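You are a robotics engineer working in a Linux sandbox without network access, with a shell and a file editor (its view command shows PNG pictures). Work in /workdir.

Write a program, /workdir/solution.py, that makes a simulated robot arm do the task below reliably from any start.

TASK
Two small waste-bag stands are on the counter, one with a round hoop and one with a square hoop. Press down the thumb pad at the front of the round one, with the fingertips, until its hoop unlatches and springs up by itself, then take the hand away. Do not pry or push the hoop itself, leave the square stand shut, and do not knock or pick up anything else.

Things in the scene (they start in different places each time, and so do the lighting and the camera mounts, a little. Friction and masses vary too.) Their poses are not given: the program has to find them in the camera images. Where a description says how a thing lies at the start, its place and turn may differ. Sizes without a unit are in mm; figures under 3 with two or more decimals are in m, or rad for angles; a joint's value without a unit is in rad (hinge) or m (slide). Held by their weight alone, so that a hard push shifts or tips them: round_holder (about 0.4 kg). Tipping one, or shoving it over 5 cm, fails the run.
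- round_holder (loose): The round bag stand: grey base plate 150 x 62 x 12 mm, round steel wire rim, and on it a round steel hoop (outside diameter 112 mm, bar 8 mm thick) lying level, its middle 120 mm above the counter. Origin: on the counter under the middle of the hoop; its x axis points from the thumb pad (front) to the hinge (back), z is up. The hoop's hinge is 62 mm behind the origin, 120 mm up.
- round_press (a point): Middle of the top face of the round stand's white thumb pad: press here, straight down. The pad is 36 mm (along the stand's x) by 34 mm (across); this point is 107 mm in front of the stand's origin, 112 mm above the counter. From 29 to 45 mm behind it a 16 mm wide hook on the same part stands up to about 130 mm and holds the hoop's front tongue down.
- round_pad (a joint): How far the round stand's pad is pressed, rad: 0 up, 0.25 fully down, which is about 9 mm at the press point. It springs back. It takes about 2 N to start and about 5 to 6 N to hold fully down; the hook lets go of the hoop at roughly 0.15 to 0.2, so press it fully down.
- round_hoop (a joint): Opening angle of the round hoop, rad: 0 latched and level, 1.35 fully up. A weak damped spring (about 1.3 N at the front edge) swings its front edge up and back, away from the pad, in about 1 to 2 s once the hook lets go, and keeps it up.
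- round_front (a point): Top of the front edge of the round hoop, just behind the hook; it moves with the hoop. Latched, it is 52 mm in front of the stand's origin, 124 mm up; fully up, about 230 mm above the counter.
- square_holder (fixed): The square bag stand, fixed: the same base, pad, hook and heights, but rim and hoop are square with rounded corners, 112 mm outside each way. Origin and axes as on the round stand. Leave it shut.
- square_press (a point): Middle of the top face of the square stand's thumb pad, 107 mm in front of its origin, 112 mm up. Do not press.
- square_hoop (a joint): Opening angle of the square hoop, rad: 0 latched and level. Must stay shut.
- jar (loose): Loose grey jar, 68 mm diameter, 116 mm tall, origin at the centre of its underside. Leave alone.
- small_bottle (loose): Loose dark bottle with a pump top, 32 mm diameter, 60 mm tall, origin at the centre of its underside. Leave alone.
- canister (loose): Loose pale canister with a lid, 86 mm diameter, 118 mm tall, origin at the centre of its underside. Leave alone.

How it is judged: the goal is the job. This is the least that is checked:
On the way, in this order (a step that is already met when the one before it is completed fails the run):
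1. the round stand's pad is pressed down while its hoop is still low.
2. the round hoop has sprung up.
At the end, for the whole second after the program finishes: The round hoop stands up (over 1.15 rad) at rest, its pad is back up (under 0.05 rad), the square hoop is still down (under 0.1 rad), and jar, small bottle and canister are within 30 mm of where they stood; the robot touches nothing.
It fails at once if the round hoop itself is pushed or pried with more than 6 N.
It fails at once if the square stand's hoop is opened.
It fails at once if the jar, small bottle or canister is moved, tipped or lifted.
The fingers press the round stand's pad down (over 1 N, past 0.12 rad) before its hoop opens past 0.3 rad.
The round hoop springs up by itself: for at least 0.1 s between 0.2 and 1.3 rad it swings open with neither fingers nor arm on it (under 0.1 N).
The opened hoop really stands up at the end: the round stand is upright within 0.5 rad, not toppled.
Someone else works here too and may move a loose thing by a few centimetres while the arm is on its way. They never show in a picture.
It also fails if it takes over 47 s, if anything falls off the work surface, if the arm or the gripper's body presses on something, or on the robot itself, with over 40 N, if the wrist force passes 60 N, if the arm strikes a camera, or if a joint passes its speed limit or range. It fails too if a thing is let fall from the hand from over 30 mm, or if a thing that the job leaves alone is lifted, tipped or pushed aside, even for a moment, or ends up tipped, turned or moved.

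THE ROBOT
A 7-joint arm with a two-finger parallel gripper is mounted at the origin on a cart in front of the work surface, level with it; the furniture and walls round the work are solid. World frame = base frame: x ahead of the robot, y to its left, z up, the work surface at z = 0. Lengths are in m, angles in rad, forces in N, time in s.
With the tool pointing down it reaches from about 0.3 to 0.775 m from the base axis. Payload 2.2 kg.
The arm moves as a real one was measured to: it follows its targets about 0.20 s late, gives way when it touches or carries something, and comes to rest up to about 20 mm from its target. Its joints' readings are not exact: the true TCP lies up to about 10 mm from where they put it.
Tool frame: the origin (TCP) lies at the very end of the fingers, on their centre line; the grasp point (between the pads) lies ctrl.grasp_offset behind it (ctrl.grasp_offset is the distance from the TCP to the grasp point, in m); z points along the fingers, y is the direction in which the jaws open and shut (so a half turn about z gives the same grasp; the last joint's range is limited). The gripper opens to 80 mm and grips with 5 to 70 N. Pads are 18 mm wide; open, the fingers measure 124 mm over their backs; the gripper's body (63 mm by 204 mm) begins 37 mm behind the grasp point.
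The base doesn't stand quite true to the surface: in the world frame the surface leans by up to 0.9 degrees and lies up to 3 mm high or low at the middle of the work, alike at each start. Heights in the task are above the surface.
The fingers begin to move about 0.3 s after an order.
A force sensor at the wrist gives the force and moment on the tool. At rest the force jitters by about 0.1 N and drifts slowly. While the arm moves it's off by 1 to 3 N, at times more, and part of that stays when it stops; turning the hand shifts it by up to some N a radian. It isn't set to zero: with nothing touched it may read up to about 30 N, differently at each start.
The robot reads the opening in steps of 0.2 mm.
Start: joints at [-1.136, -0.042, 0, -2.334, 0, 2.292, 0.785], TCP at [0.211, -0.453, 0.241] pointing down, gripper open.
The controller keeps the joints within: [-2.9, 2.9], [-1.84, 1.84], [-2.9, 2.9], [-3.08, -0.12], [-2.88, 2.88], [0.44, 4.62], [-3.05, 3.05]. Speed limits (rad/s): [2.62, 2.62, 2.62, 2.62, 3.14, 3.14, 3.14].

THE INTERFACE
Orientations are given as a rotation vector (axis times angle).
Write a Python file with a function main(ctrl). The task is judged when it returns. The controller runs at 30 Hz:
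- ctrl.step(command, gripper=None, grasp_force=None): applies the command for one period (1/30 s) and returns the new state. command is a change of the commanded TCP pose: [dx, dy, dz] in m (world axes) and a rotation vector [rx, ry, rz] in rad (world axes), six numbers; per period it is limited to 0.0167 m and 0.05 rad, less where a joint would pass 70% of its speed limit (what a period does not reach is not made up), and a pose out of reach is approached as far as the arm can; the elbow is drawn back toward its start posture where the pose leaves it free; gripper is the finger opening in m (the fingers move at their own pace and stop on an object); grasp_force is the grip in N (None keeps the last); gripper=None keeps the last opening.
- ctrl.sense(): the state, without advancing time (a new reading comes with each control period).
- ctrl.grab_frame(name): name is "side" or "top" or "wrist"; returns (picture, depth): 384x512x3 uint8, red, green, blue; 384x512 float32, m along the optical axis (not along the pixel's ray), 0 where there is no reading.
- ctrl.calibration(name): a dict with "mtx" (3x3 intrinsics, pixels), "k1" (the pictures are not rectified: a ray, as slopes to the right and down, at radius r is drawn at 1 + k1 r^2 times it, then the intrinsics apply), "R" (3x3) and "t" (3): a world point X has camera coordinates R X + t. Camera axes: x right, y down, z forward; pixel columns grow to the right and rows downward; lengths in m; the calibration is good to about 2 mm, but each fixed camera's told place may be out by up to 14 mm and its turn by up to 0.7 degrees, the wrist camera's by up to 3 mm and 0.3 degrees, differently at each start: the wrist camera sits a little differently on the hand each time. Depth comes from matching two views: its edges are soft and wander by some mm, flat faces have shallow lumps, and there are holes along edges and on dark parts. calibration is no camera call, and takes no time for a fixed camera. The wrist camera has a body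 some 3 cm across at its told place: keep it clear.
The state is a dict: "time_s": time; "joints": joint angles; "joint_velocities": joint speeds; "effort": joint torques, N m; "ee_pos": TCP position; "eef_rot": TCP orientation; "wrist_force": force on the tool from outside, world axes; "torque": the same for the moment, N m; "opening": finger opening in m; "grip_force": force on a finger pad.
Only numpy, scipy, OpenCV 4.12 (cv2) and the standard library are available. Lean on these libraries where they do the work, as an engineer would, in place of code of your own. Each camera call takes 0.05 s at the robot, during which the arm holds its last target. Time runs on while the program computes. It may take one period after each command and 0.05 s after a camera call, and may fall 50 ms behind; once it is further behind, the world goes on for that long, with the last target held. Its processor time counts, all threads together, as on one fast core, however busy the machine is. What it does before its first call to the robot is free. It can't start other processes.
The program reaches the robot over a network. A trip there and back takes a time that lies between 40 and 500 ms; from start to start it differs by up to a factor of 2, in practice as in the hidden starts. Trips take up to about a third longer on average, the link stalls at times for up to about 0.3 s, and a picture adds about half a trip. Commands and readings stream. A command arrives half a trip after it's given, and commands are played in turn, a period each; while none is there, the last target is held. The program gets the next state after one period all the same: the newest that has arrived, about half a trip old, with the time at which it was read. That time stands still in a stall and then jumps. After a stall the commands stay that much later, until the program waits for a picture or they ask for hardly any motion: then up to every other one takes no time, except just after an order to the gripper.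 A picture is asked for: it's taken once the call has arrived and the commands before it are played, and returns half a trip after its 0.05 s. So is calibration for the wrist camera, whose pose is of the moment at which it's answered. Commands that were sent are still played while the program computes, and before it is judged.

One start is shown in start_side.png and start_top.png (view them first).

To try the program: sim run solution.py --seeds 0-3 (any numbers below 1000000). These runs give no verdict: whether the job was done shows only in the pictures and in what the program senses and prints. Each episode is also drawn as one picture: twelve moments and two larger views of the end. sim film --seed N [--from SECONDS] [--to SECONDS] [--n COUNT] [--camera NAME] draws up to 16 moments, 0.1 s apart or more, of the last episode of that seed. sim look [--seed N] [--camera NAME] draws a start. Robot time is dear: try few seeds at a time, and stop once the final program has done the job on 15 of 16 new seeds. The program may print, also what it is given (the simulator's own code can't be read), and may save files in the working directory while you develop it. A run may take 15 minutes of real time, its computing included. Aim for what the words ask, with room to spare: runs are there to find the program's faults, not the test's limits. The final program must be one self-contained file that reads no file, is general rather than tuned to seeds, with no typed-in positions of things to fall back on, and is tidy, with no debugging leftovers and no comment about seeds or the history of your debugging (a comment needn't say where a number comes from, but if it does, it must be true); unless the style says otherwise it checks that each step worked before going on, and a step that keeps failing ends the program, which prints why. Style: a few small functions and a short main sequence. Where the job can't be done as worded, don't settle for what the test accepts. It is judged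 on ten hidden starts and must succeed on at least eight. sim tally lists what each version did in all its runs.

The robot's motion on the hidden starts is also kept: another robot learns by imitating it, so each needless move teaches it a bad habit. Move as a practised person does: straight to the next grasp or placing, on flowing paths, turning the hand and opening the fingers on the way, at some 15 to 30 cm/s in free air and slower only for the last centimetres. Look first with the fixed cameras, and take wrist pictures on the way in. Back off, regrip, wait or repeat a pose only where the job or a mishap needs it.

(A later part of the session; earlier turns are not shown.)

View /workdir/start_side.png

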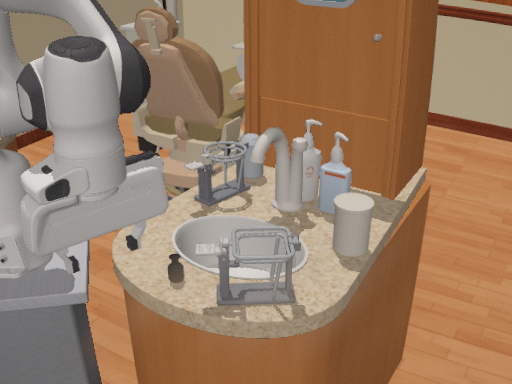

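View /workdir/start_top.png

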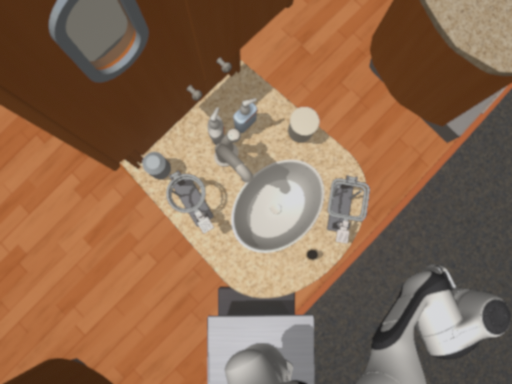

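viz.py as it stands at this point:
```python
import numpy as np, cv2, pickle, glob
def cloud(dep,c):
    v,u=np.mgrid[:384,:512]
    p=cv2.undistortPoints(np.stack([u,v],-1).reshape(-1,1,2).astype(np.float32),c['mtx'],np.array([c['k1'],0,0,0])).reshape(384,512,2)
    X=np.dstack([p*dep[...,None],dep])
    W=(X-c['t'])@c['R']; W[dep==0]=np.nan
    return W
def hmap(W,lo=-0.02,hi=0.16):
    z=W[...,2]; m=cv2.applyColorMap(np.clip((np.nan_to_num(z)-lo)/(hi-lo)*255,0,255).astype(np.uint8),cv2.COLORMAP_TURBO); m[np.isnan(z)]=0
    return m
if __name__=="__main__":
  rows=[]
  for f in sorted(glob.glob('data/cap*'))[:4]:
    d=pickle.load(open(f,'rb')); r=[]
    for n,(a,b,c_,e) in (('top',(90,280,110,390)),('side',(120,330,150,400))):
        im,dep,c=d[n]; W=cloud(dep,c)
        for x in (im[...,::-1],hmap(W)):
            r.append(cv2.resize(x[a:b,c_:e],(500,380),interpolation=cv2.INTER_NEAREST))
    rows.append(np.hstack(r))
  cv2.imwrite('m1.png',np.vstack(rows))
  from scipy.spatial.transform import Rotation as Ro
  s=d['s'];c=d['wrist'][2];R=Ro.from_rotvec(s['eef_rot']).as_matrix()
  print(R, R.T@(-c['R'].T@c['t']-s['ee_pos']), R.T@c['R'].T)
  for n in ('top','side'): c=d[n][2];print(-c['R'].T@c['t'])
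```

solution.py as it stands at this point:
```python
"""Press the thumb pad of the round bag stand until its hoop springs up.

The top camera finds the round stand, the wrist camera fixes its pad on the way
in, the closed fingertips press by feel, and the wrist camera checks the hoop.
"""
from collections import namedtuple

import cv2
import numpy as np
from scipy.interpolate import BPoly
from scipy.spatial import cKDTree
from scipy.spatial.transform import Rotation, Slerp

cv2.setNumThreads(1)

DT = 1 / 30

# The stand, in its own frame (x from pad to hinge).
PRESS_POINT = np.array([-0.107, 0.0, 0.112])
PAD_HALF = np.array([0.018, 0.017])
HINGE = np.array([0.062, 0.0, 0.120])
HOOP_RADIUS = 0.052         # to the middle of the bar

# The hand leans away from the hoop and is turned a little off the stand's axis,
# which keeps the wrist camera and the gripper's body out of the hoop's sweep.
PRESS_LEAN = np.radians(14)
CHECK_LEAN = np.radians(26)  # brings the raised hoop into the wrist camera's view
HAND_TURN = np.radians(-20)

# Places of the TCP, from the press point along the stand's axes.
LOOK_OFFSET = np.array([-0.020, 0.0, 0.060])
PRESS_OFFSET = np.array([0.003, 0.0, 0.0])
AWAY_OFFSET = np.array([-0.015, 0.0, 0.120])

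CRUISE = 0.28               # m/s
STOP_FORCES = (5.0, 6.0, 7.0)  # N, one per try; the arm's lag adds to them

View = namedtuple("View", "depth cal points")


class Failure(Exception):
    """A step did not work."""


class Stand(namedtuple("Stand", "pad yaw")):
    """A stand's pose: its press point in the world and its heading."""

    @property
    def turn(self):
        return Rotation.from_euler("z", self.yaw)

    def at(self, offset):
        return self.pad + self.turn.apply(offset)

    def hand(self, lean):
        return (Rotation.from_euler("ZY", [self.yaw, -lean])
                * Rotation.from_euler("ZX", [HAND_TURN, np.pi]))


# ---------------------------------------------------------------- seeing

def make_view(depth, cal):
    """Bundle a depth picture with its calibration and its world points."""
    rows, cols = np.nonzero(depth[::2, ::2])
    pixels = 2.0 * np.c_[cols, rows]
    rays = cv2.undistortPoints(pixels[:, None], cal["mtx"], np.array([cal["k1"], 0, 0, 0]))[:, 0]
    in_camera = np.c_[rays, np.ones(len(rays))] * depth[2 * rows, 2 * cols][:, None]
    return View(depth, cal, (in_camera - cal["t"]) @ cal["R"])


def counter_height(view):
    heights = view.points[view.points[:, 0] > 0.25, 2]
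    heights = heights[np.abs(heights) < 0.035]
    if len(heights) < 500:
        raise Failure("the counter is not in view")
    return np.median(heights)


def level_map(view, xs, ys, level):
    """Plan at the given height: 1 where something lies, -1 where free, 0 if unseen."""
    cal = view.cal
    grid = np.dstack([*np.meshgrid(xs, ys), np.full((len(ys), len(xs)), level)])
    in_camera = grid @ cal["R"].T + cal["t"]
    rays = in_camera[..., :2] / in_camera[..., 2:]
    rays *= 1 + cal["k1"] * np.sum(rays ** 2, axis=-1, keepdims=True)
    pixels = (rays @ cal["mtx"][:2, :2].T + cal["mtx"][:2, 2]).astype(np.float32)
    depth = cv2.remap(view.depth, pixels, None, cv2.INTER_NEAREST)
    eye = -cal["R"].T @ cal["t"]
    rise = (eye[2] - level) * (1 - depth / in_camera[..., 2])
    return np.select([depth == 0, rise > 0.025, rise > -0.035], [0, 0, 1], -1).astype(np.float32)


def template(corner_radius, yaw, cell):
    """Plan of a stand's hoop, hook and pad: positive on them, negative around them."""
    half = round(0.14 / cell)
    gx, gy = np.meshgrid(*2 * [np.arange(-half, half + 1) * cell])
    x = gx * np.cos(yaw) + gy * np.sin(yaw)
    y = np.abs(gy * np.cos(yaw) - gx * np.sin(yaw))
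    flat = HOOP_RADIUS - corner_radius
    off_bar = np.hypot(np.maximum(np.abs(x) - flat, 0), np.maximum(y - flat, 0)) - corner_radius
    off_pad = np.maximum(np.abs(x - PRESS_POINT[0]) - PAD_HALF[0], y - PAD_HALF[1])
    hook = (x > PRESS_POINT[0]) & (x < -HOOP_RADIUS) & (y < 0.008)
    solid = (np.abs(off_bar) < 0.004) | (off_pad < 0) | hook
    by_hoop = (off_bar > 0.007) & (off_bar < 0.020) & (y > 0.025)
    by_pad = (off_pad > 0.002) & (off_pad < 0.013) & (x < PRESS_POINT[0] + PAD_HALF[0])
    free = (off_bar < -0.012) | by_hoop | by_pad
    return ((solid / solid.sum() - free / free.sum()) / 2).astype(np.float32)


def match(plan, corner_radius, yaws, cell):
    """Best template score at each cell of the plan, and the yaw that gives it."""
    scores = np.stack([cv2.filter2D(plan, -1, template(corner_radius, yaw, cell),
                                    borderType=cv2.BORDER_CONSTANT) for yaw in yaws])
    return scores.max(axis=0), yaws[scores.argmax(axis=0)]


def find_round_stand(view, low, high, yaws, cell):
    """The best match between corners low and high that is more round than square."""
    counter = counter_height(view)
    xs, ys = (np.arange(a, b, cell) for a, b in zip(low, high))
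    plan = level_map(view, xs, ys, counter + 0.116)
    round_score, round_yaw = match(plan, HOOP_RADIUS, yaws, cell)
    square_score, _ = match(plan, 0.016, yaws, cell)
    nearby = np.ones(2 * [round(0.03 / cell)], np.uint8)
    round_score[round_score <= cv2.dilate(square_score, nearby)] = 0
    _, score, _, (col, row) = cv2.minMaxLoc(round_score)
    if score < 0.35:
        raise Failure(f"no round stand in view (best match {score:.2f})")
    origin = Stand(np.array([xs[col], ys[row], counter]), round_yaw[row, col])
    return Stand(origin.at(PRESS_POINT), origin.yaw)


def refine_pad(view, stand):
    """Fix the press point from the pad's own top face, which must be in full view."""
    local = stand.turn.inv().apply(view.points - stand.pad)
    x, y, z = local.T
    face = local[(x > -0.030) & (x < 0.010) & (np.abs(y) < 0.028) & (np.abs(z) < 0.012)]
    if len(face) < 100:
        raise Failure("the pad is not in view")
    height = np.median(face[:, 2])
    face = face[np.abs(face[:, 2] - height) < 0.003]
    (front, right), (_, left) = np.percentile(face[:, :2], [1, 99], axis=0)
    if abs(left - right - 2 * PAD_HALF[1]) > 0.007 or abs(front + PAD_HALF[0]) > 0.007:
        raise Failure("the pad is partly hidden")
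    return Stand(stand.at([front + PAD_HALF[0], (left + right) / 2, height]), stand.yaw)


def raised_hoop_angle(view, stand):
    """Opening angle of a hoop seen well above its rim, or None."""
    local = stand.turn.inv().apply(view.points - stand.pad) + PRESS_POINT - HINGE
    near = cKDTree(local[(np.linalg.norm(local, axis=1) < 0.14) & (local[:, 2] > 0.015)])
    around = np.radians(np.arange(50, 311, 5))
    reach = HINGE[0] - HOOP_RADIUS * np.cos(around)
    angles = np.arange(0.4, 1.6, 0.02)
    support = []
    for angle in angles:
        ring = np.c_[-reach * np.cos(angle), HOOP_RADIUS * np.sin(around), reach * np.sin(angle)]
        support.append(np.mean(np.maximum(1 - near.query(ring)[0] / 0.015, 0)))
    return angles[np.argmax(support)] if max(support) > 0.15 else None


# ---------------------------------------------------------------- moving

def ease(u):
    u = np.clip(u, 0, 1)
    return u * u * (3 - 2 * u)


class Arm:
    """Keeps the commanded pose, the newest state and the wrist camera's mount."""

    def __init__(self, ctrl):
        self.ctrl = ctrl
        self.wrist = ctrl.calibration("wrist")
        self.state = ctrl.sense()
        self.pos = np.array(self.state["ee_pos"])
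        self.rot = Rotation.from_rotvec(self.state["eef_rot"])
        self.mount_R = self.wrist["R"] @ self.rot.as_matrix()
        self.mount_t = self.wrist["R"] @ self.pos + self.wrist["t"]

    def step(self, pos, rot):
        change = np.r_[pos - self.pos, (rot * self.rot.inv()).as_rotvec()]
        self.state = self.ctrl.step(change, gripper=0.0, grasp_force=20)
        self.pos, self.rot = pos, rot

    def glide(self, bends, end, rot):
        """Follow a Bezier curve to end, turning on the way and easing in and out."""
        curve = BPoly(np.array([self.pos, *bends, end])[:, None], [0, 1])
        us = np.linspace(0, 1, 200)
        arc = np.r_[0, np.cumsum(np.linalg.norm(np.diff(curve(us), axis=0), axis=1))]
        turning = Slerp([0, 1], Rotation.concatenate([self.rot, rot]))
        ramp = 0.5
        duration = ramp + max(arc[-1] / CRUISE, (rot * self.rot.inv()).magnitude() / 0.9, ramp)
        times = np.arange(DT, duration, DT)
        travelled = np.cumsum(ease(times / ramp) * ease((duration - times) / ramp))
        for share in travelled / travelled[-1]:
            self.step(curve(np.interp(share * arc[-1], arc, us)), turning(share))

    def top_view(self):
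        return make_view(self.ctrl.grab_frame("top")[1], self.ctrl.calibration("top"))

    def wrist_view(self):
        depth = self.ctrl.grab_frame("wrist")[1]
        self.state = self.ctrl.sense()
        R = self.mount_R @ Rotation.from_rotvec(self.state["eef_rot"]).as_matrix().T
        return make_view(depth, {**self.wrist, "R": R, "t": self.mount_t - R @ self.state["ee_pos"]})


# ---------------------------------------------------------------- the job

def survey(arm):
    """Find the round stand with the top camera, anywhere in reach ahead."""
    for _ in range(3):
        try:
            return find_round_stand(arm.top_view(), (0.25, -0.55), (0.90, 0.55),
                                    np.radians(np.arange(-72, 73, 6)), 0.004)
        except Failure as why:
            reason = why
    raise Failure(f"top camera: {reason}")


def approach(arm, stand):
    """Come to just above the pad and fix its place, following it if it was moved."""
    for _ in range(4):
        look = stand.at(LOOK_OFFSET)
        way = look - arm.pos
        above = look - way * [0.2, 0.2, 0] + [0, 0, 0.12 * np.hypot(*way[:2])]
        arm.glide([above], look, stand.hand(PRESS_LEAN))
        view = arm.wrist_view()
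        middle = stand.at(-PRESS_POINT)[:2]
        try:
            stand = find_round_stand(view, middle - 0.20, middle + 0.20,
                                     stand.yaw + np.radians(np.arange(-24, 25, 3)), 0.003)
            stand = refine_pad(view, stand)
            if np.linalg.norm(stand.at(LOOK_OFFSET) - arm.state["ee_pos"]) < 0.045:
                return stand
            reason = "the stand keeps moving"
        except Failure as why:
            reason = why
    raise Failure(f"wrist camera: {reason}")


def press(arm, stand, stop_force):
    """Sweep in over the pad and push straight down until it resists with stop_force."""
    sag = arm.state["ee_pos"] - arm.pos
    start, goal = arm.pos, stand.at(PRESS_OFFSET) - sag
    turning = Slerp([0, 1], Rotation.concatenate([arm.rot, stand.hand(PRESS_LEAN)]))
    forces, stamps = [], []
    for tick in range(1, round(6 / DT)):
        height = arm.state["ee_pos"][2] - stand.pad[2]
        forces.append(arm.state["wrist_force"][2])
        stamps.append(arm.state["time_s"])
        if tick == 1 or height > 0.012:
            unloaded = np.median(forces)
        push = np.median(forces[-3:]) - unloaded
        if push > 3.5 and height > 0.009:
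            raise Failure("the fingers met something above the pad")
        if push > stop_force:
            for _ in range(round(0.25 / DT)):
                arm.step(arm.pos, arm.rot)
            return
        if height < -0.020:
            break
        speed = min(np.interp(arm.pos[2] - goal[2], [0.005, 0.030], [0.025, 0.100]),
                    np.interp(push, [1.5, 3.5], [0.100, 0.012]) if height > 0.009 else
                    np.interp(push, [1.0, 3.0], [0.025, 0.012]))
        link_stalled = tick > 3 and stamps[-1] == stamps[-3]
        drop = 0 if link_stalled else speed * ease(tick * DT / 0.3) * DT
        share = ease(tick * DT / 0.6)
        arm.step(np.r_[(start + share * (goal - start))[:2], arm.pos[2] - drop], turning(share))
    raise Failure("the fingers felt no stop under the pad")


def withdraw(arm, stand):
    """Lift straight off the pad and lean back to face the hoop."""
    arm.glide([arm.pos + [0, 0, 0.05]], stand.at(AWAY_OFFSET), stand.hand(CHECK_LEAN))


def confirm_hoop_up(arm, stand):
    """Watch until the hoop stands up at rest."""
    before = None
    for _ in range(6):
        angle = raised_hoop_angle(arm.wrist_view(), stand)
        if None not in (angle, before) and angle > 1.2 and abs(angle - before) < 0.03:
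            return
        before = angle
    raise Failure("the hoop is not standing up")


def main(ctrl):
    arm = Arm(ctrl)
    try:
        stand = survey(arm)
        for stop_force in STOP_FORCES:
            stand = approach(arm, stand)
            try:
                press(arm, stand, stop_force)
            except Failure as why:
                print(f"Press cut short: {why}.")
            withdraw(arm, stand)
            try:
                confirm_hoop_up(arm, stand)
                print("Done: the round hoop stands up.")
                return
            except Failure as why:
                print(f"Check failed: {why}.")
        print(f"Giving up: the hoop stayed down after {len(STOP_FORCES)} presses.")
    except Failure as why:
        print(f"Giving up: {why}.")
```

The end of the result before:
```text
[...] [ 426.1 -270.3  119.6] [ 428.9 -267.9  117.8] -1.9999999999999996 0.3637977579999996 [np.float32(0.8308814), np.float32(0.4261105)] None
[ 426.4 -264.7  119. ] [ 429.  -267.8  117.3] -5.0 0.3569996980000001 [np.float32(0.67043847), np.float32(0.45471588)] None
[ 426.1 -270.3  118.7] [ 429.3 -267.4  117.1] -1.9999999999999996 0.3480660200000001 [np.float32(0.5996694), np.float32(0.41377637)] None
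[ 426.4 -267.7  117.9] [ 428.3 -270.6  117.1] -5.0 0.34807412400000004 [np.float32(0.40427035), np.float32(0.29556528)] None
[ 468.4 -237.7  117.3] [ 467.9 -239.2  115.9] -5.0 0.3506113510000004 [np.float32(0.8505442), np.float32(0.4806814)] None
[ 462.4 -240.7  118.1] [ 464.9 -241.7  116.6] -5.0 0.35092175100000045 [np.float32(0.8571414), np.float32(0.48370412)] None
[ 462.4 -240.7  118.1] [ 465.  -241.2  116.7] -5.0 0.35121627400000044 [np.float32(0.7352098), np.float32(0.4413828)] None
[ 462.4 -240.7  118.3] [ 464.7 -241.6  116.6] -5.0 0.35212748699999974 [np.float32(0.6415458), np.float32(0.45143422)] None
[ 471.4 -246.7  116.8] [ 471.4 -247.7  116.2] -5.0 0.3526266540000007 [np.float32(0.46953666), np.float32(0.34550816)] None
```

```bash
cd /workdir; cat > tail.py <<'E'

# ---- development logging
import pickle as _pk
_main=main
def main(ctrl):
    np.set_printoptions(precision=1,suppress=True,linewidth=200)
    L=[];P=[];G=globals();info={}
    class C:
        def __getattr__(s,n): return getattr(ctrl,n)
        def step(s,c,**k):
            r=ctrl.step(c,**k);L.append((info.get('ph'),np.array(c),r));return r
        def grab_frame(s,n):
            r=ctrl.grab_frame(n);P.append((n,r,ctrl.sense()));return r
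    def wrap(n):
        f=G[n]
        def g(*a):
            if n in('approach','press','withdraw'): info['ph']=n
            i0=len(L);t0=ctrl.sense()['time_s']
            try: r=f(*a)
            except Failure as e: print(' ',n,'FAIL',e);raise
            t=ctrl.sense()['time_s']
            if isinstance(r,Stand) and n!='approach': print(f'  {t:.2f} {n}',r.pad*1000,round(np.degrees(r.yaw)));info[n]=r
            if n=='raised_hoop_angle':
                print(f'  {t:.2f} angle',r);P[-1]+=(a[0].cal,a[1])
            if n=='press':
                st=a[1];S=[l[2] for l in L[i0:]];F=np.array([s['wrist_force'] for s in S]);F-=F[0]
                X=st.turn.inv().apply(np.array([s['ee_pos'] for s in S])-st.pad)*1000
                k=np.argmax(X[:,2]<4)
                print(f'  {t0:.2f}-{t:.2f} press: at contact',X[k],'end',X[-1],'F',st.turn.inv().apply(F[-3:].mean(0)),'q',np.round(S[-1]['joints'],2).tolist());info['st']=st
            return r
        G[n]=g
    for n in('find_round_stand','refine_pad','raised_hoop_angle','approach','press','withdraw'): wrap(n)
    _main(C())
    p=info['find_round_stand'].pad
    _pk.dump((L,P,{k:tuple(v) for k,v in info.items()}) if 0 else (L,[x[:4] for x in P],[(x[4].pad,x[4].yaw) for x in P if len(x)>4]),open(f'data/dev_{p[0]*1000:.0f}_{p[1]*1000:.0f}.pkl','wb'))
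E
cat solution.py tail.py > dev.py; sim run dev.py --seeds 1-2
```

```text
seed 1: ran (7.87 s, 0.65 s of it while the program computed)
  peaks (forces smoothed over 0.04 s; joint_speed as a share of its limit): {'wrist_N': 7.41, 'joint_speed': 0.29}
  printed:
      0.75 find_round_stand [ 415.6 -242.8  110.1] -6
      2.73 find_round_stand [ 431.1 -262.4  114.9] -3
      2.73 refine_pad [ 432.5 -264.8  114.4] -3
      2.73-5.06 press: at contact [-2.2  0.8  3.7] end [-1.9 -1.  -7. ] F [-3.3  0.5  6.7] q [-0.71, 0.22, 0.16, -2.51, 0.34, 2.91, 0.32]
      6.28 angle 1.2400000000000007
      6.51 angle 1.2400000000000007
    Done: the round hoop stands up.
seed 2: ran (16.58 s, 0.88 s of it while the program computed)
  peaks (forces smoothed over 0.04 s; joint_speed as a share of its limit): {'wrist_N': 11.6, 'joint_speed': 0.38}
  printed:
      0.81 find_round_stand [444.2 231.1 130. ] -18
      4.42 find_round_stand [440.6 235.7 111.5] -15
      4.42 refine_pad [442.7 233.8 113. ] -15
      4.42-6.58 press: at contact [5.  2.5 3.6] end [ 5.7  5.3 -1.8] F [-3.5 -1.7  7.5] q [0.08, 0.24, 0.38, -2.44, -0.75, 2.75, 2.52]
      7.85 angle None
      8.13 angle None
      8.41 angle None
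      8.68 angle None
      8.97 angle None
      9.24 angle None
    Check failed: the hoop is not standing up.
      10.69 find_round_stand [443.3 232.6 112.9] -24
      10.69 refine_pad [444.1 233.3 113.3] -24
      10.69-13.12 press: at contact [0.7 1.7 3.8] end [ 0.4  4.3 -2.9] F [-3.1 -2.2  8. ] q [0.51, 0.22, -0.02, -2.45, -0.54, 2.76, 2.53]
      14.38 angle 1.3400000000000007
      14.66 angle 1.3000000000000007
      14.93 angle 1.3400000000000007
      15.21 angle 1.3200000000000007
    Done: the round hoop stands up.
seed 1 drawn, picture: /workdir/pics/film_8_1.png
seed 2 drawn, picture: /workdir/pics/film_8_2.png
2 run
```

View /workdir/pics/film_8_2.png

```bash
cd /workdir; cat > an4.py <<'E'
import sys; from viz import *
np.set_printoptions(precision=1,suppress=True,linewidth=200)
rows=[]
for f in sys.argv[1:]:
    L,P,S=pickle.load(open(f,'rb')); print(f); f0=None;c=np.zeros(3)
    for i,(ph,cm,s) in enumerate(L):
        c=c+cm[:3]
        if ph=='press' and L[i-1][0]!='press': f0=s['wrist_force'];pad=S[0][0];cc=s['ee_pos']-c
        if f0 is not None and i%3==0 and (ph=='press' or L[i-18][0]=='press'): print(ph,round(s['time_s'],2),(c+cc-pad)*1000,(s['ee_pos']-pad)*1000,s['wrist_force']-f0)
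    w=[p[1][0][...,::-1] for p in P if p[0]=='wrist']; rows.append(np.hstack([w[0],w[1],w[-1]]))
cv2.imwrite('m1.png',np.vstack(rows))
E
python an4.py data/dev_*
```

View /workdir/m1.png

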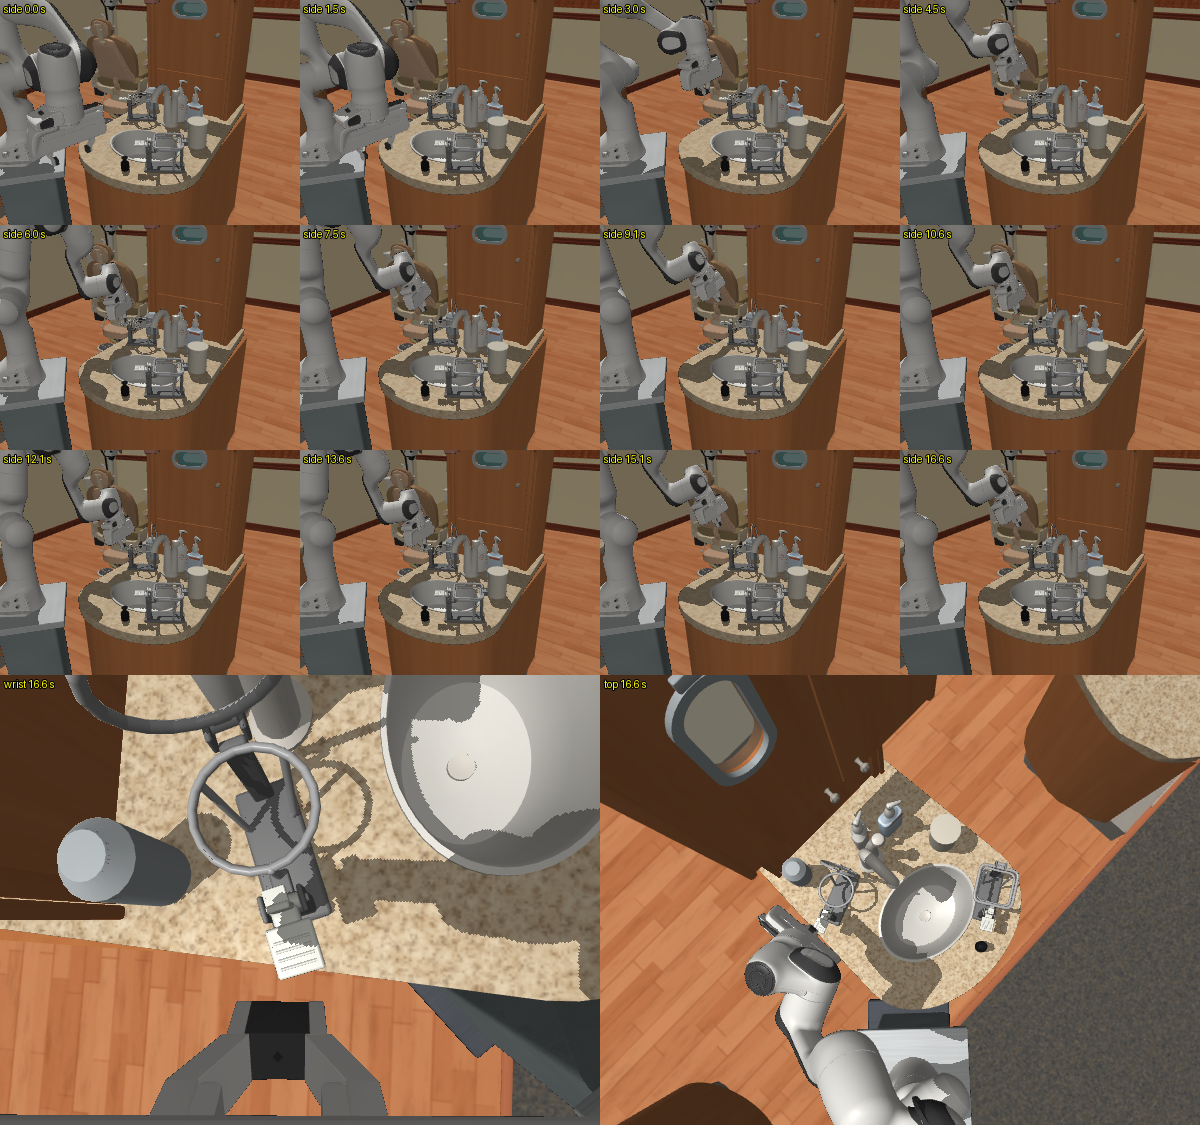

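```text
data/dev_431_-262.pkl
press 2.83 [-36.9  24.2  54.6] [-39.6  25.8  55.9] [ 0.2  0.2 -0.1]
press 2.92 [-28.9  19.2  48.8] [-39.6  25.8  55.9] [-0.   0.2 -0.1]
press 3.02 [-18.7  12.8  39.3] [-39.7  25.5  55.9] [ 0.2 -0.   0.2]
press 3.12 [-8.4  6.4 29.3] [-39.1  24.5  55.3] [-0.3  0.2  0.4]
press 3.23 [-0.5  1.4 20.1] [-35.2  22.   52.8] [ 0.3  0.6 -0.1]
press 3.32 [ 2.7 -0.5 13.3] [-28.5  18.1  48. ] [-0.4  0.4  0.1]
press 3.42 [ 2.7 -0.5  8.4] [-18.7  12.4  39.2] [1.2 0.6 0.4]
press 3.52 [ 2.7 -0.5  4.8] [-10.6   7.2  29. ] [-0.6  0.1 -0.3]
press 3.62 [ 2.7 -0.5  2.1] [-5.5  3.7 18.8] [ 0.8 -0.5 -1.2]
press 3.73 [ 2.7 -0.5 -0.4] [-3.2  2.  10.5] [ 1.   0.3 -1. ]
press 3.83 [ 2.7 -0.5 -2.9] [-2.3  1.1  5. ] [ 0.4  0.1 -0.8]
press 3.92 [ 2.7 -0.5 -5.4] [-2.1  0.6  1.9] [-1.8  0.4  1.9]
press 4.02 [ 2.7 -0.5 -7.2] [-2.3  0.5  1. ] [-1.9  0.9  2.4]
press 4.12 [ 2.7 -0.5 -8.7] [-2.3  0.3  0.4] [-1.7  1.   2.5]
press 4.22 [  2.7  -0.5 -10.1] [-2.4  0.  -0.6] [-1.6  0.9  2.5]
press 4.32 [  2.7  -0.5 -11.4] [-2.5 -0.1 -1.9] [-1.6  1.   3.1]
press 4.42 [  2.7  -0.5 -12.6] [-2.7 -0.3 -3.4] [-1.9  0.8  3.5]
press 4.53 [  2.7  -0.5 -13.8] [-2.8 -0.4 -4.6] [-1.6  1.3  3.7]
press 4.62 [  2.7  -0.5 -15. ] [-2.8 -0.5 -5.4] [-2.   1.   4.3]
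press 4.72 [  2.7  -0.5 -16.2] [-2.7 -0.6 -6. ] [-2.4  1.   4.8]
press 4.83 [  2.7  -0.5 -17. ] [-2.5 -0.7 -6.4] [-2.6  1.3  5.4]
press 4.92 [  2.7  -0.5 -17. ] [-2.3 -0.8 -6.7] [-3.  1.  6.]
press 5.03 [  2.7  -0.5 -17. ] [-2.1 -0.9 -6.9] [-3.1  0.7  6.6]
withdraw 5.12 [  2.7  -0.5 -16.4] [-1.9 -1.  -7. ] [-3.   0.7  6.9]
withdraw 5.22 [  2.7  -0.5 -11.4] [-1.7 -1.  -7. ] [-2.9  0.8  6.7]
withdraw 5.33 [ 2.1 -0.4  1.1] [-1.6 -1.  -6.9] [-3.1  0.7  6.7]
withdraw 5.42 [ 0.3 -0.1 21.6] [-1.4 -1.1 -6.8] [-2.7  0.6  6. ]
withdraw 5.53 [-3.3  0.5 47.6] [-0.7 -1.2 -6. ] [-2.2  0.3  4.3]
withdraw 5.62 [-8.2  1.2 74.4] [ 1.  -1.8 -1.6] [-2.5  1.4  1.5]
data/dev_443_233.pkl
press 4.46 [-23.9  -4.3  75.2] [-23.9  -4.3  75.2] [0. 0. 0.]
press 4.56 [-20.4  -3.6  72.5] [-23.8  -4.2  75.3] [ 0.1 -0.3  0. ]
press 4.66 [-14.1  -2.3  65.2] [-23.7  -4.2  75.3] [ 0.2 -0.1  0.1]
press 4.76 [-6.7 -0.7 55.3] [-23.1  -4.7  75.6] [ 0.  -0.2 -0.2]
press 4.86 [ 0.1  0.7 45.3] [-20.8  -5.7  75.7] [ 0.2 -0.5 -0.4]
press 4.96 [ 4.7  1.7 35.3] [-16.5  -6.3  74.1] [-0.9 -0.5 -0.4]
press 5.06 [ 5.8  1.9 25.3] [-10.6  -6.   69.4] [-0.7 -0.4 -0.2]
press 5.15 [ 5.8  1.9 17. ] [-4.6 -5.3 62.3] [-0.6 -0.8 -0.2]
press 5.26 [ 5.8  1.9 10.9] [ 1.9 -4.6 51.1] [ 0.8 -0.1  0.4]
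press 5.36 [5.8 1.9 6.5] [ 5.3 -4.1 38.9] [ 0.3 -0.  -0.6]
press 5.46 [5.8 1.9 3.2] [ 6.1 -3.3 27. ] [-0.1 -0.8 -0.8]
press 5.56 [5.8 1.9 0.7] [ 5.8 -2.2 17.3] [-0.8  0.2 -0.3]
press 5.66 [ 5.8  1.9 -1.8] [ 5.5 -1.1 10.7] [-0.2 -0.4 -1. ]
press 5.76 [ 5.8  1.9 -4.3] [ 5.5 -0.2  6.4] [-0.3 -1.   1.5]
press 5.86 [ 5.8  1.9 -6.3] [5.4 0.6 4.4] [-2.1 -1.4  2.8]
press 5.96 [ 5.8  1.9 -7.5] [5.5 1.3 3.3] [-2.3 -0.5  3.1]
press 6.06 [ 5.8  1.9 -8.7] [5.6 1.8 2.1] [-2.5 -0.7  4. ]
press 6.16 [ 5.8  1.9 -9.9] [5.7 2.3 1.1] [-2.5 -0.2  4.1]
press 6.26 [  5.8   1.9 -11.1] [5.9 2.6 0.2] [-2.4 -0.9  4.6]
press 6.36 [  5.8   1.9 -11.9] [ 6.2  3.  -0.5] [-2.9 -0.4  4.7]
press 6.46 [  5.8   1.9 -11.9] [ 6.5  3.3 -1.1] [-3.4 -0.2  5.8]
press 6.56 [  5.8   1.9 -11.9] [ 6.8  3.6 -1.7] [-3.7 -0.7  7.3]
withdraw 6.66 [  5.8   1.9 -11.4] [ 7.5  4.  -1.9] [-4.7 -1.1  9.6]
withdraw 6.76 [ 5.7  1.9 -6.6] [ 8.3  4.4 -1.8] [-4.2 -0.9 10.2]
withdraw 6.86 [5.  1.7 5.5] [ 8.7  4.6 -1.8] [-4.5 -0.9 10.5]
withdraw 6.96 [ 2.7  1.2 25. ] [ 8.9  4.8 -1.7] [-4.  -0.7  8.7]
withdraw 7.06 [-1.9  0.2 49.9] [ 9.1  4.9 -1.2] [-2.9 -1.   5.3]
withdraw 7.16 [-8.1 -1.1 75.3] [10.4  5.5  2.1] [-1.6 -1.3  2.7]
press 10.72 [-25.   -3.9  58.9] [-25.   -3.9  58.9] [0. 0. 0.]
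press 10.82 [-21.5  -3.5  56.2] [-24.9  -3.6  59.1] [-0.1 -0.4 -0. ]
press 10.92 [-15.2  -2.8  48.9] [-24.9  -3.6  59.1] [-0.2 -0.6  0. ]
press 11.03 [-7.9 -1.9 39. ] [-24.7  -3.7  59.2] [-0.4 -0.5  0.2]
press 11.12 [-1.1 -1.1 29. ] [-23.1  -4.1  58.8] [-0.8 -0.2  0.6]
press 11.22 [ 3.5 -0.6 20.2] [-19.8  -4.3  56. ] [-0.4 -0.8  0.9]
press 11.32 [ 4.5 -0.5 13.7] [-15.3  -4.3  50.6] [-1.2 -0.7  0.6]
press 11.43 [ 4.5 -0.5  9. ] [-8.8 -3.8 41.2] [0.2 0.2 0.6]
press 11.53 [ 4.5 -0.5  5.6] [-3.3 -3.  31. ] [ 0.1 -0.4 -0.9]
press 11.62 [ 4.5 -0.5  3. ] [ 0.3 -2.  21.3] [ 0.7 -0.2 -0.8]
press 11.72 [ 4.5 -0.5  0.5] [ 2.  -1.2 13.7] [-0.   0.1  0.1]
press 11.82 [ 4.5 -0.5 -2. ] [ 2.7 -0.6  8.5] [-0.3 -0.8 -0.1]
press 11.93 [ 4.5 -0.5 -4.5] [ 2.8 -0.   5.7] [-1.6 -0.7  2.2]
press 12.03 [ 4.5 -0.5 -6.2] [2.7 0.4 4.7] [-1.7 -0.8  2.3]
press 12.12 [ 4.5 -0.5 -7.9] [2.8 0.7 4.1] [-1.7 -0.7  2.4]
press 12.22 [ 4.5 -0.5 -9.4] [2.7 1.  2.9] [-1.7 -0.9  2.9]
press 12.32 [  4.5  -0.5 -10.6] [2.5 1.4 1.3] [-2.3 -0.6  3.6]
press 12.43 [  4.5  -0.5 -11.8] [2.5 1.7 0.1] [-2.6 -0.3  4.3]
press 12.53 [  4.5  -0.5 -13. ] [ 2.6  2.  -0.6] [-2.5 -0.9  4.8]
press 12.62 [  4.5  -0.5 -14.2] [ 2.8  2.2 -1. ] [-2.9 -0.8  5.2]
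press 12.72 [  4.5  -0.5 -15.4] [ 2.9  2.4 -1.5] [-2.7 -0.9  5.8]
press 12.82 [  4.5  -0.5 -16.6] [ 3.   2.6 -2. ] [-3.3 -0.5  6.4]
press 12.93 [  4.5  -0.5 -17. ] [ 3.1  2.8 -2.5] [-3.5 -0.7  6.6]
press 13.03 [  4.5  -0.5 -17. ] [ 3.3  3.  -2.6] [-3.6 -0.6  7.5]
press 13.12 [  4.5  -0.5 -17. ] [ 3.5  3.2 -2.6] [-3.8 -0.7  7.9]
withdraw 13.22 [  4.5  -0.5 -15.5] [ 3.7  3.3 -2.6] [-4.  -0.7  8.1]
withdraw 13.32 [ 4.4 -0.5 -8.2] [ 3.8  3.4 -2.6] [-4.  -0.8  8.1]
withdraw 13.43 [ 3.4 -0.6  7. ] [ 3.9  3.5 -2.6] [-4.  -0.8  8. ]
withdraw 13.53 [ 0.8 -1.  29.5] [ 3.9  3.5 -2.6] [-3.8 -0.8  7.4]
withdraw 13.62 [-3.7 -1.6 56.3] [ 4.2  3.8 -2.1] [-3.  -1.2  5.5]
withdraw 13.72 [-9.1 -2.3 81.9] [5.8 4.7 1.7] [-2.1 -1.   1.4]
```

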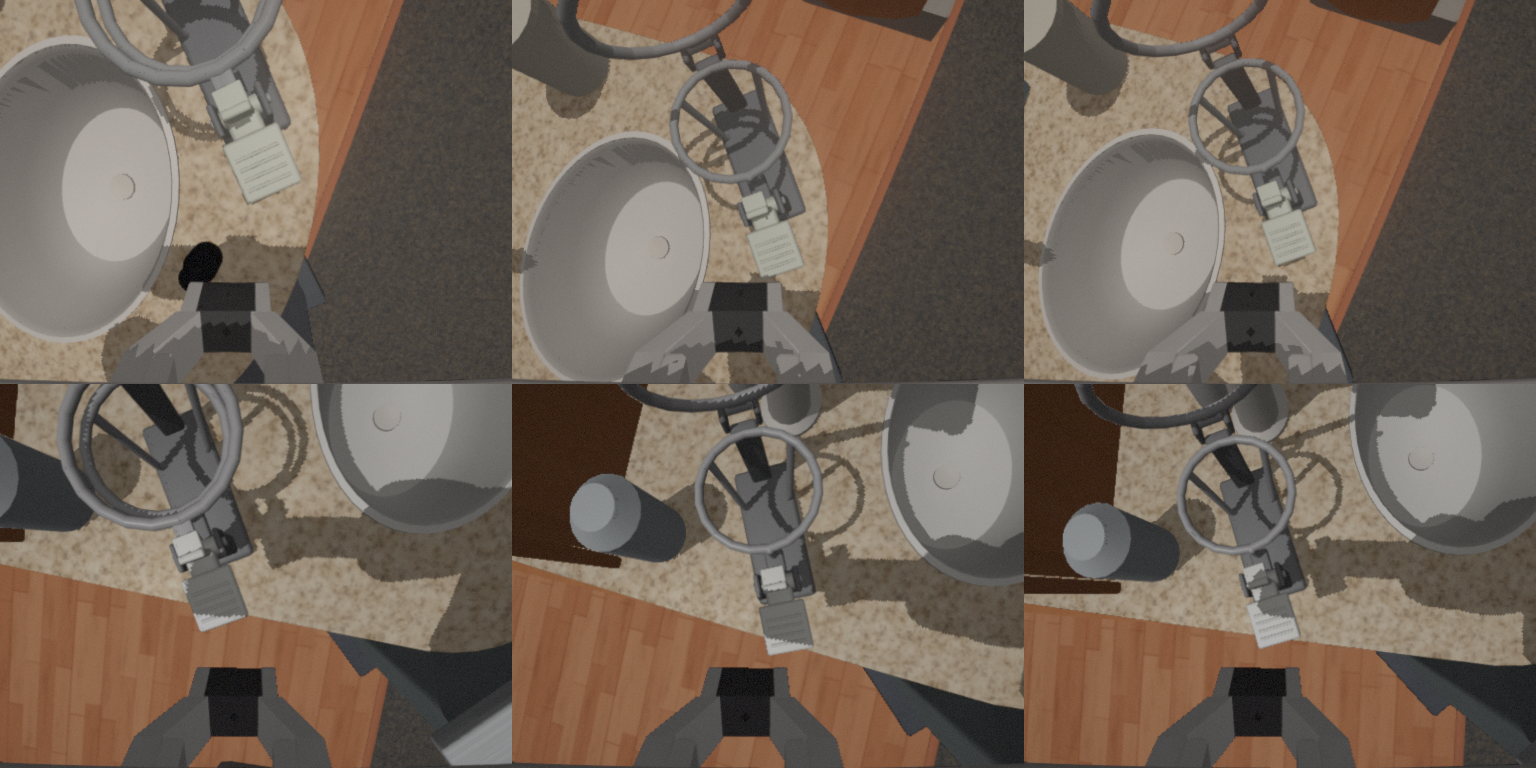

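```bash
cd /workdir; python - <<'E'
s=open('solution.py').read()
def rep(a,b):
    global s
    assert a in s,a
    s=s.replace(a,b)
rep('''PRESS_OFFSET = np.array([0.003, 0.0, 0.0])
''','')
rep("AWAY_OFFSET = np.array([-0.015,","AWAY_OFFSET = np.array([-0.020,")
rep("STOP_FORCES = (5.0, 6.0, 7.0) ","STOP_FORCES = (4.6, 6.0, 7.0) ")
rep("stand.at(PRESS_OFFSET) - sag","stand.pad - sag")
rep('''            for _ in range(round(0.25 / DT)):
                arm.step(arm.pos, arm.rot)
''','')
rep('''def refine_pad(''','''def find_near(view, stand):
    """The round stand in a wrist picture, around where it was last seen."""
    middle = stand.at(-PRESS_POINT)[:2]
    return find_round_stand(view, middle - 0.19, middle + 0.19,
                            stand.yaw + np.radians(np.arange(-24, 25, 3)), 0.003)


def refine_pad(''')
rep('''        middle = stand.at(-PRESS_POINT)[:2]
        try:
            stand = find_round_stand(view, middle - 0.20, middle + 0.20,
                                     stand.yaw + np.radians(np.arange(-24, 25, 3)), 0.003)
''','''        try:
            stand = find_near(view, stand)
''')
rep('''        angle = raised_hoop_angle(arm.wrist_view(), stand)
''','''        view = arm.wrist_view()
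        angle = raised_hoop_angle(view, find_near(view, stand))
''')
rep("abs(angle - before) < 0.03","abs(angle - before) < 0.07")
rep('''            return find_round_stand(arm.top_view(), (0.25, -0.55), (0.90, 0.55),
                                    np.radians(np.arange(-72, 73, 6)), 0.004)
''','''            seen = find_round_stand(arm.top_view(), (0.25, -0.55), (0.90, 0.55),
                                    np.radians(np.arange(-72, 73, 6)), 0.004)
            # The known height of the pad is better than this far camera's.
            return Stand(np.r_[seen.pad[:2], PRESS_POINT[2]], seen.yaw)
''')
rep('''        speed = min(np.interp(arm.pos[2] - goal[2], [0.005, 0.030], [0.025, 0.100]),
                    np.interp(push, [1.5, 3.5], [0.100, 0.012]) if height > 0.009 else
                    np.interp(push, [1.0, 3.0], [0.025, 0.012]))
''','''        if height > 0.009:
            speed = np.interp(arm.pos[2] - goal[2], [0.006, 0.035], [0.020, 0.100])
        else:
            speed = np.interp(push, [1.0, 3.0], [0.020, 0.011])
''')
open('solution.py','w').write(s)
E
cat > off2.py <<'E'
import solution as S, pickle, glob, numpy as np, time, cv2, sys
np.set_printoptions(precision=1,suppress=True)
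om=S.match
def m(*a):
    r=om(*a); sc.append(r[0].copy()); return r
S.match=m
rows=[]
for f in sys.argv[1:]:
    L,P,ST=pickle.load(open(f,'rb'));print(f)
    for p,st in zip([p for p in P if len(p)>3],ST):
        sc=[];v=S.make_view(p[1][1],p[3]);st=S.Stand(*st);n=S.find_near(v,st)
        print(st.pad*1000,round(np.degrees(st.yaw)),n.pad*1000,round(np.degrees(n.yaw)),[round(float(a.max()),2) for a in sc],S.raised_hoop_angle(v,st),S.raised_hoop_angle(v,n))
    l=n.turn.inv().apply(v.points-n.pad)+S.PRESS_POINT;l=l[abs(l[:,1])<.06]
    im=np.zeros((700,900,3),np.uint8);im[(950-l[:,2]*4000).astype(int).clip(0,699),(l[:,0]*4000+540).astype(int).clip(0,899)]=255
    h=np.array([540+248,950-480]);cv2.line(im,tuple(h),tuple((h+450*np.array([-np.cos(1.35),-np.sin(1.35)])).astype(int)),(0,0,255));rows.append(im)
cv2.imwrite('m1.png',np.hstack(rows))
import cProfile;cProfile.run('S.find_near(S.make_view(p[1][1],p[3]),st)',sort='tottime')
E
python off2.py data/dev_* | head -32
```

View /workdir/m1.png

```text
data/dev_431_-262.pkl
[ 432.5 -264.8  114.4] -3 [ 422.5 -271.   129.9] 3 [0.44, 0.32] 1.2400000000000007 1.3600000000000008
[ 432.5 -264.8  114.4] -3 [ 431.5 -271.8  117.6] -3 [0.46, 0.34] 1.2400000000000007 1.2400000000000007
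data/dev_443_233.pkl
[442.7 233.8 113. ] -15 [438.3 227.6 129.5] -24 [0.48, 0.34] None 1.2200000000000006
[442.7 233.8 113. ] -15 [441.3 230.6 116.7] -24 [0.5, 0.35] None 1.2600000000000007
[442.7 233.8 113. ] -15 [441.3 233.6 117.9] -24 [0.49, 0.33] None 1.2800000000000007
[442.7 233.8 113. ] -15 [441.3 233.6 118. ] -24 [0.49, 0.33] None 1.2800000000000007
[442.7 233.8 113. ] -15 [441.3 233.6 117.9] -24 [0.48, 0.33] None 1.2800000000000007
[442.7 233.8 113. ] -15 [441.3 233.6 118. ] -24 [0.49, 0.34] None 1.2800000000000007
[444.1 233.3 113.3] -24 [442.5 234.3 128.8] -27 [0.49, 0.33] 1.3400000000000007 1.2600000000000007
[444.1 233.3 113.3] -24 [443.9 239.1 116.7] -21 [0.49, 0.34] 1.3000000000000007 1.4000000000000008
[444.1 233.3 113.3] -24 [446.9 239.1 118.1] -21 [0.5, 0.34] 1.3400000000000007 1.3800000000000008
[444.1 233.3 113.3] -24 [448.5 237.3 118.1] -27 [0.51, 0.35] 1.3200000000000007 1.2600000000000007
         1976 function calls in 0.347 seconds

   Ordered by: internal time

   ncalls  tottime  percall  cumtime  percall filename:lineno(function)
       34    0.312    0.009    0.312    0.009 {filter2D}
       34    0.013    0.000    0.020    0.001 solution.py:92(template)
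        1    0.004    0.004    0.004    0.004 {undistortPoints}
        1    0.002    0.002    0.007    0.007 solution.py:61(make_view)
        2    0.002    0.001    0.002    0.001 {method 'argmax' of 'numpy.ndarray' objects}
       73    0.002    0.000    0.002    0.000 {method 'reduce' of 'numpy.ufunc' objects}
       70    0.002    0.000    0.002    0.000 _stride_tricks_impl.py:340(_broadcast_to)
        1    0.001    0.001    0.002    0.002 solution.py:78(level_map)
       35    0.001    0.000    0.005    0.000 _function_base_impl.py:5134(meshgrid)
        2    0.001    0.000    0.335    0.168 solution.py:109(match)
       72    0.001    0.000    0.001    0.000 {method 'copy' of 'numpy.ndarray' objects}
       37    0.001    0.000    0.001    0.000 {built-in method numpy.arange}
        1    0.001    0.001    0.001    0.001 solution.py:70(counter_height)
Exception ignored on flushing sys.stdout:
BrokenPipeError: [Errno 32] Broken pipe
```

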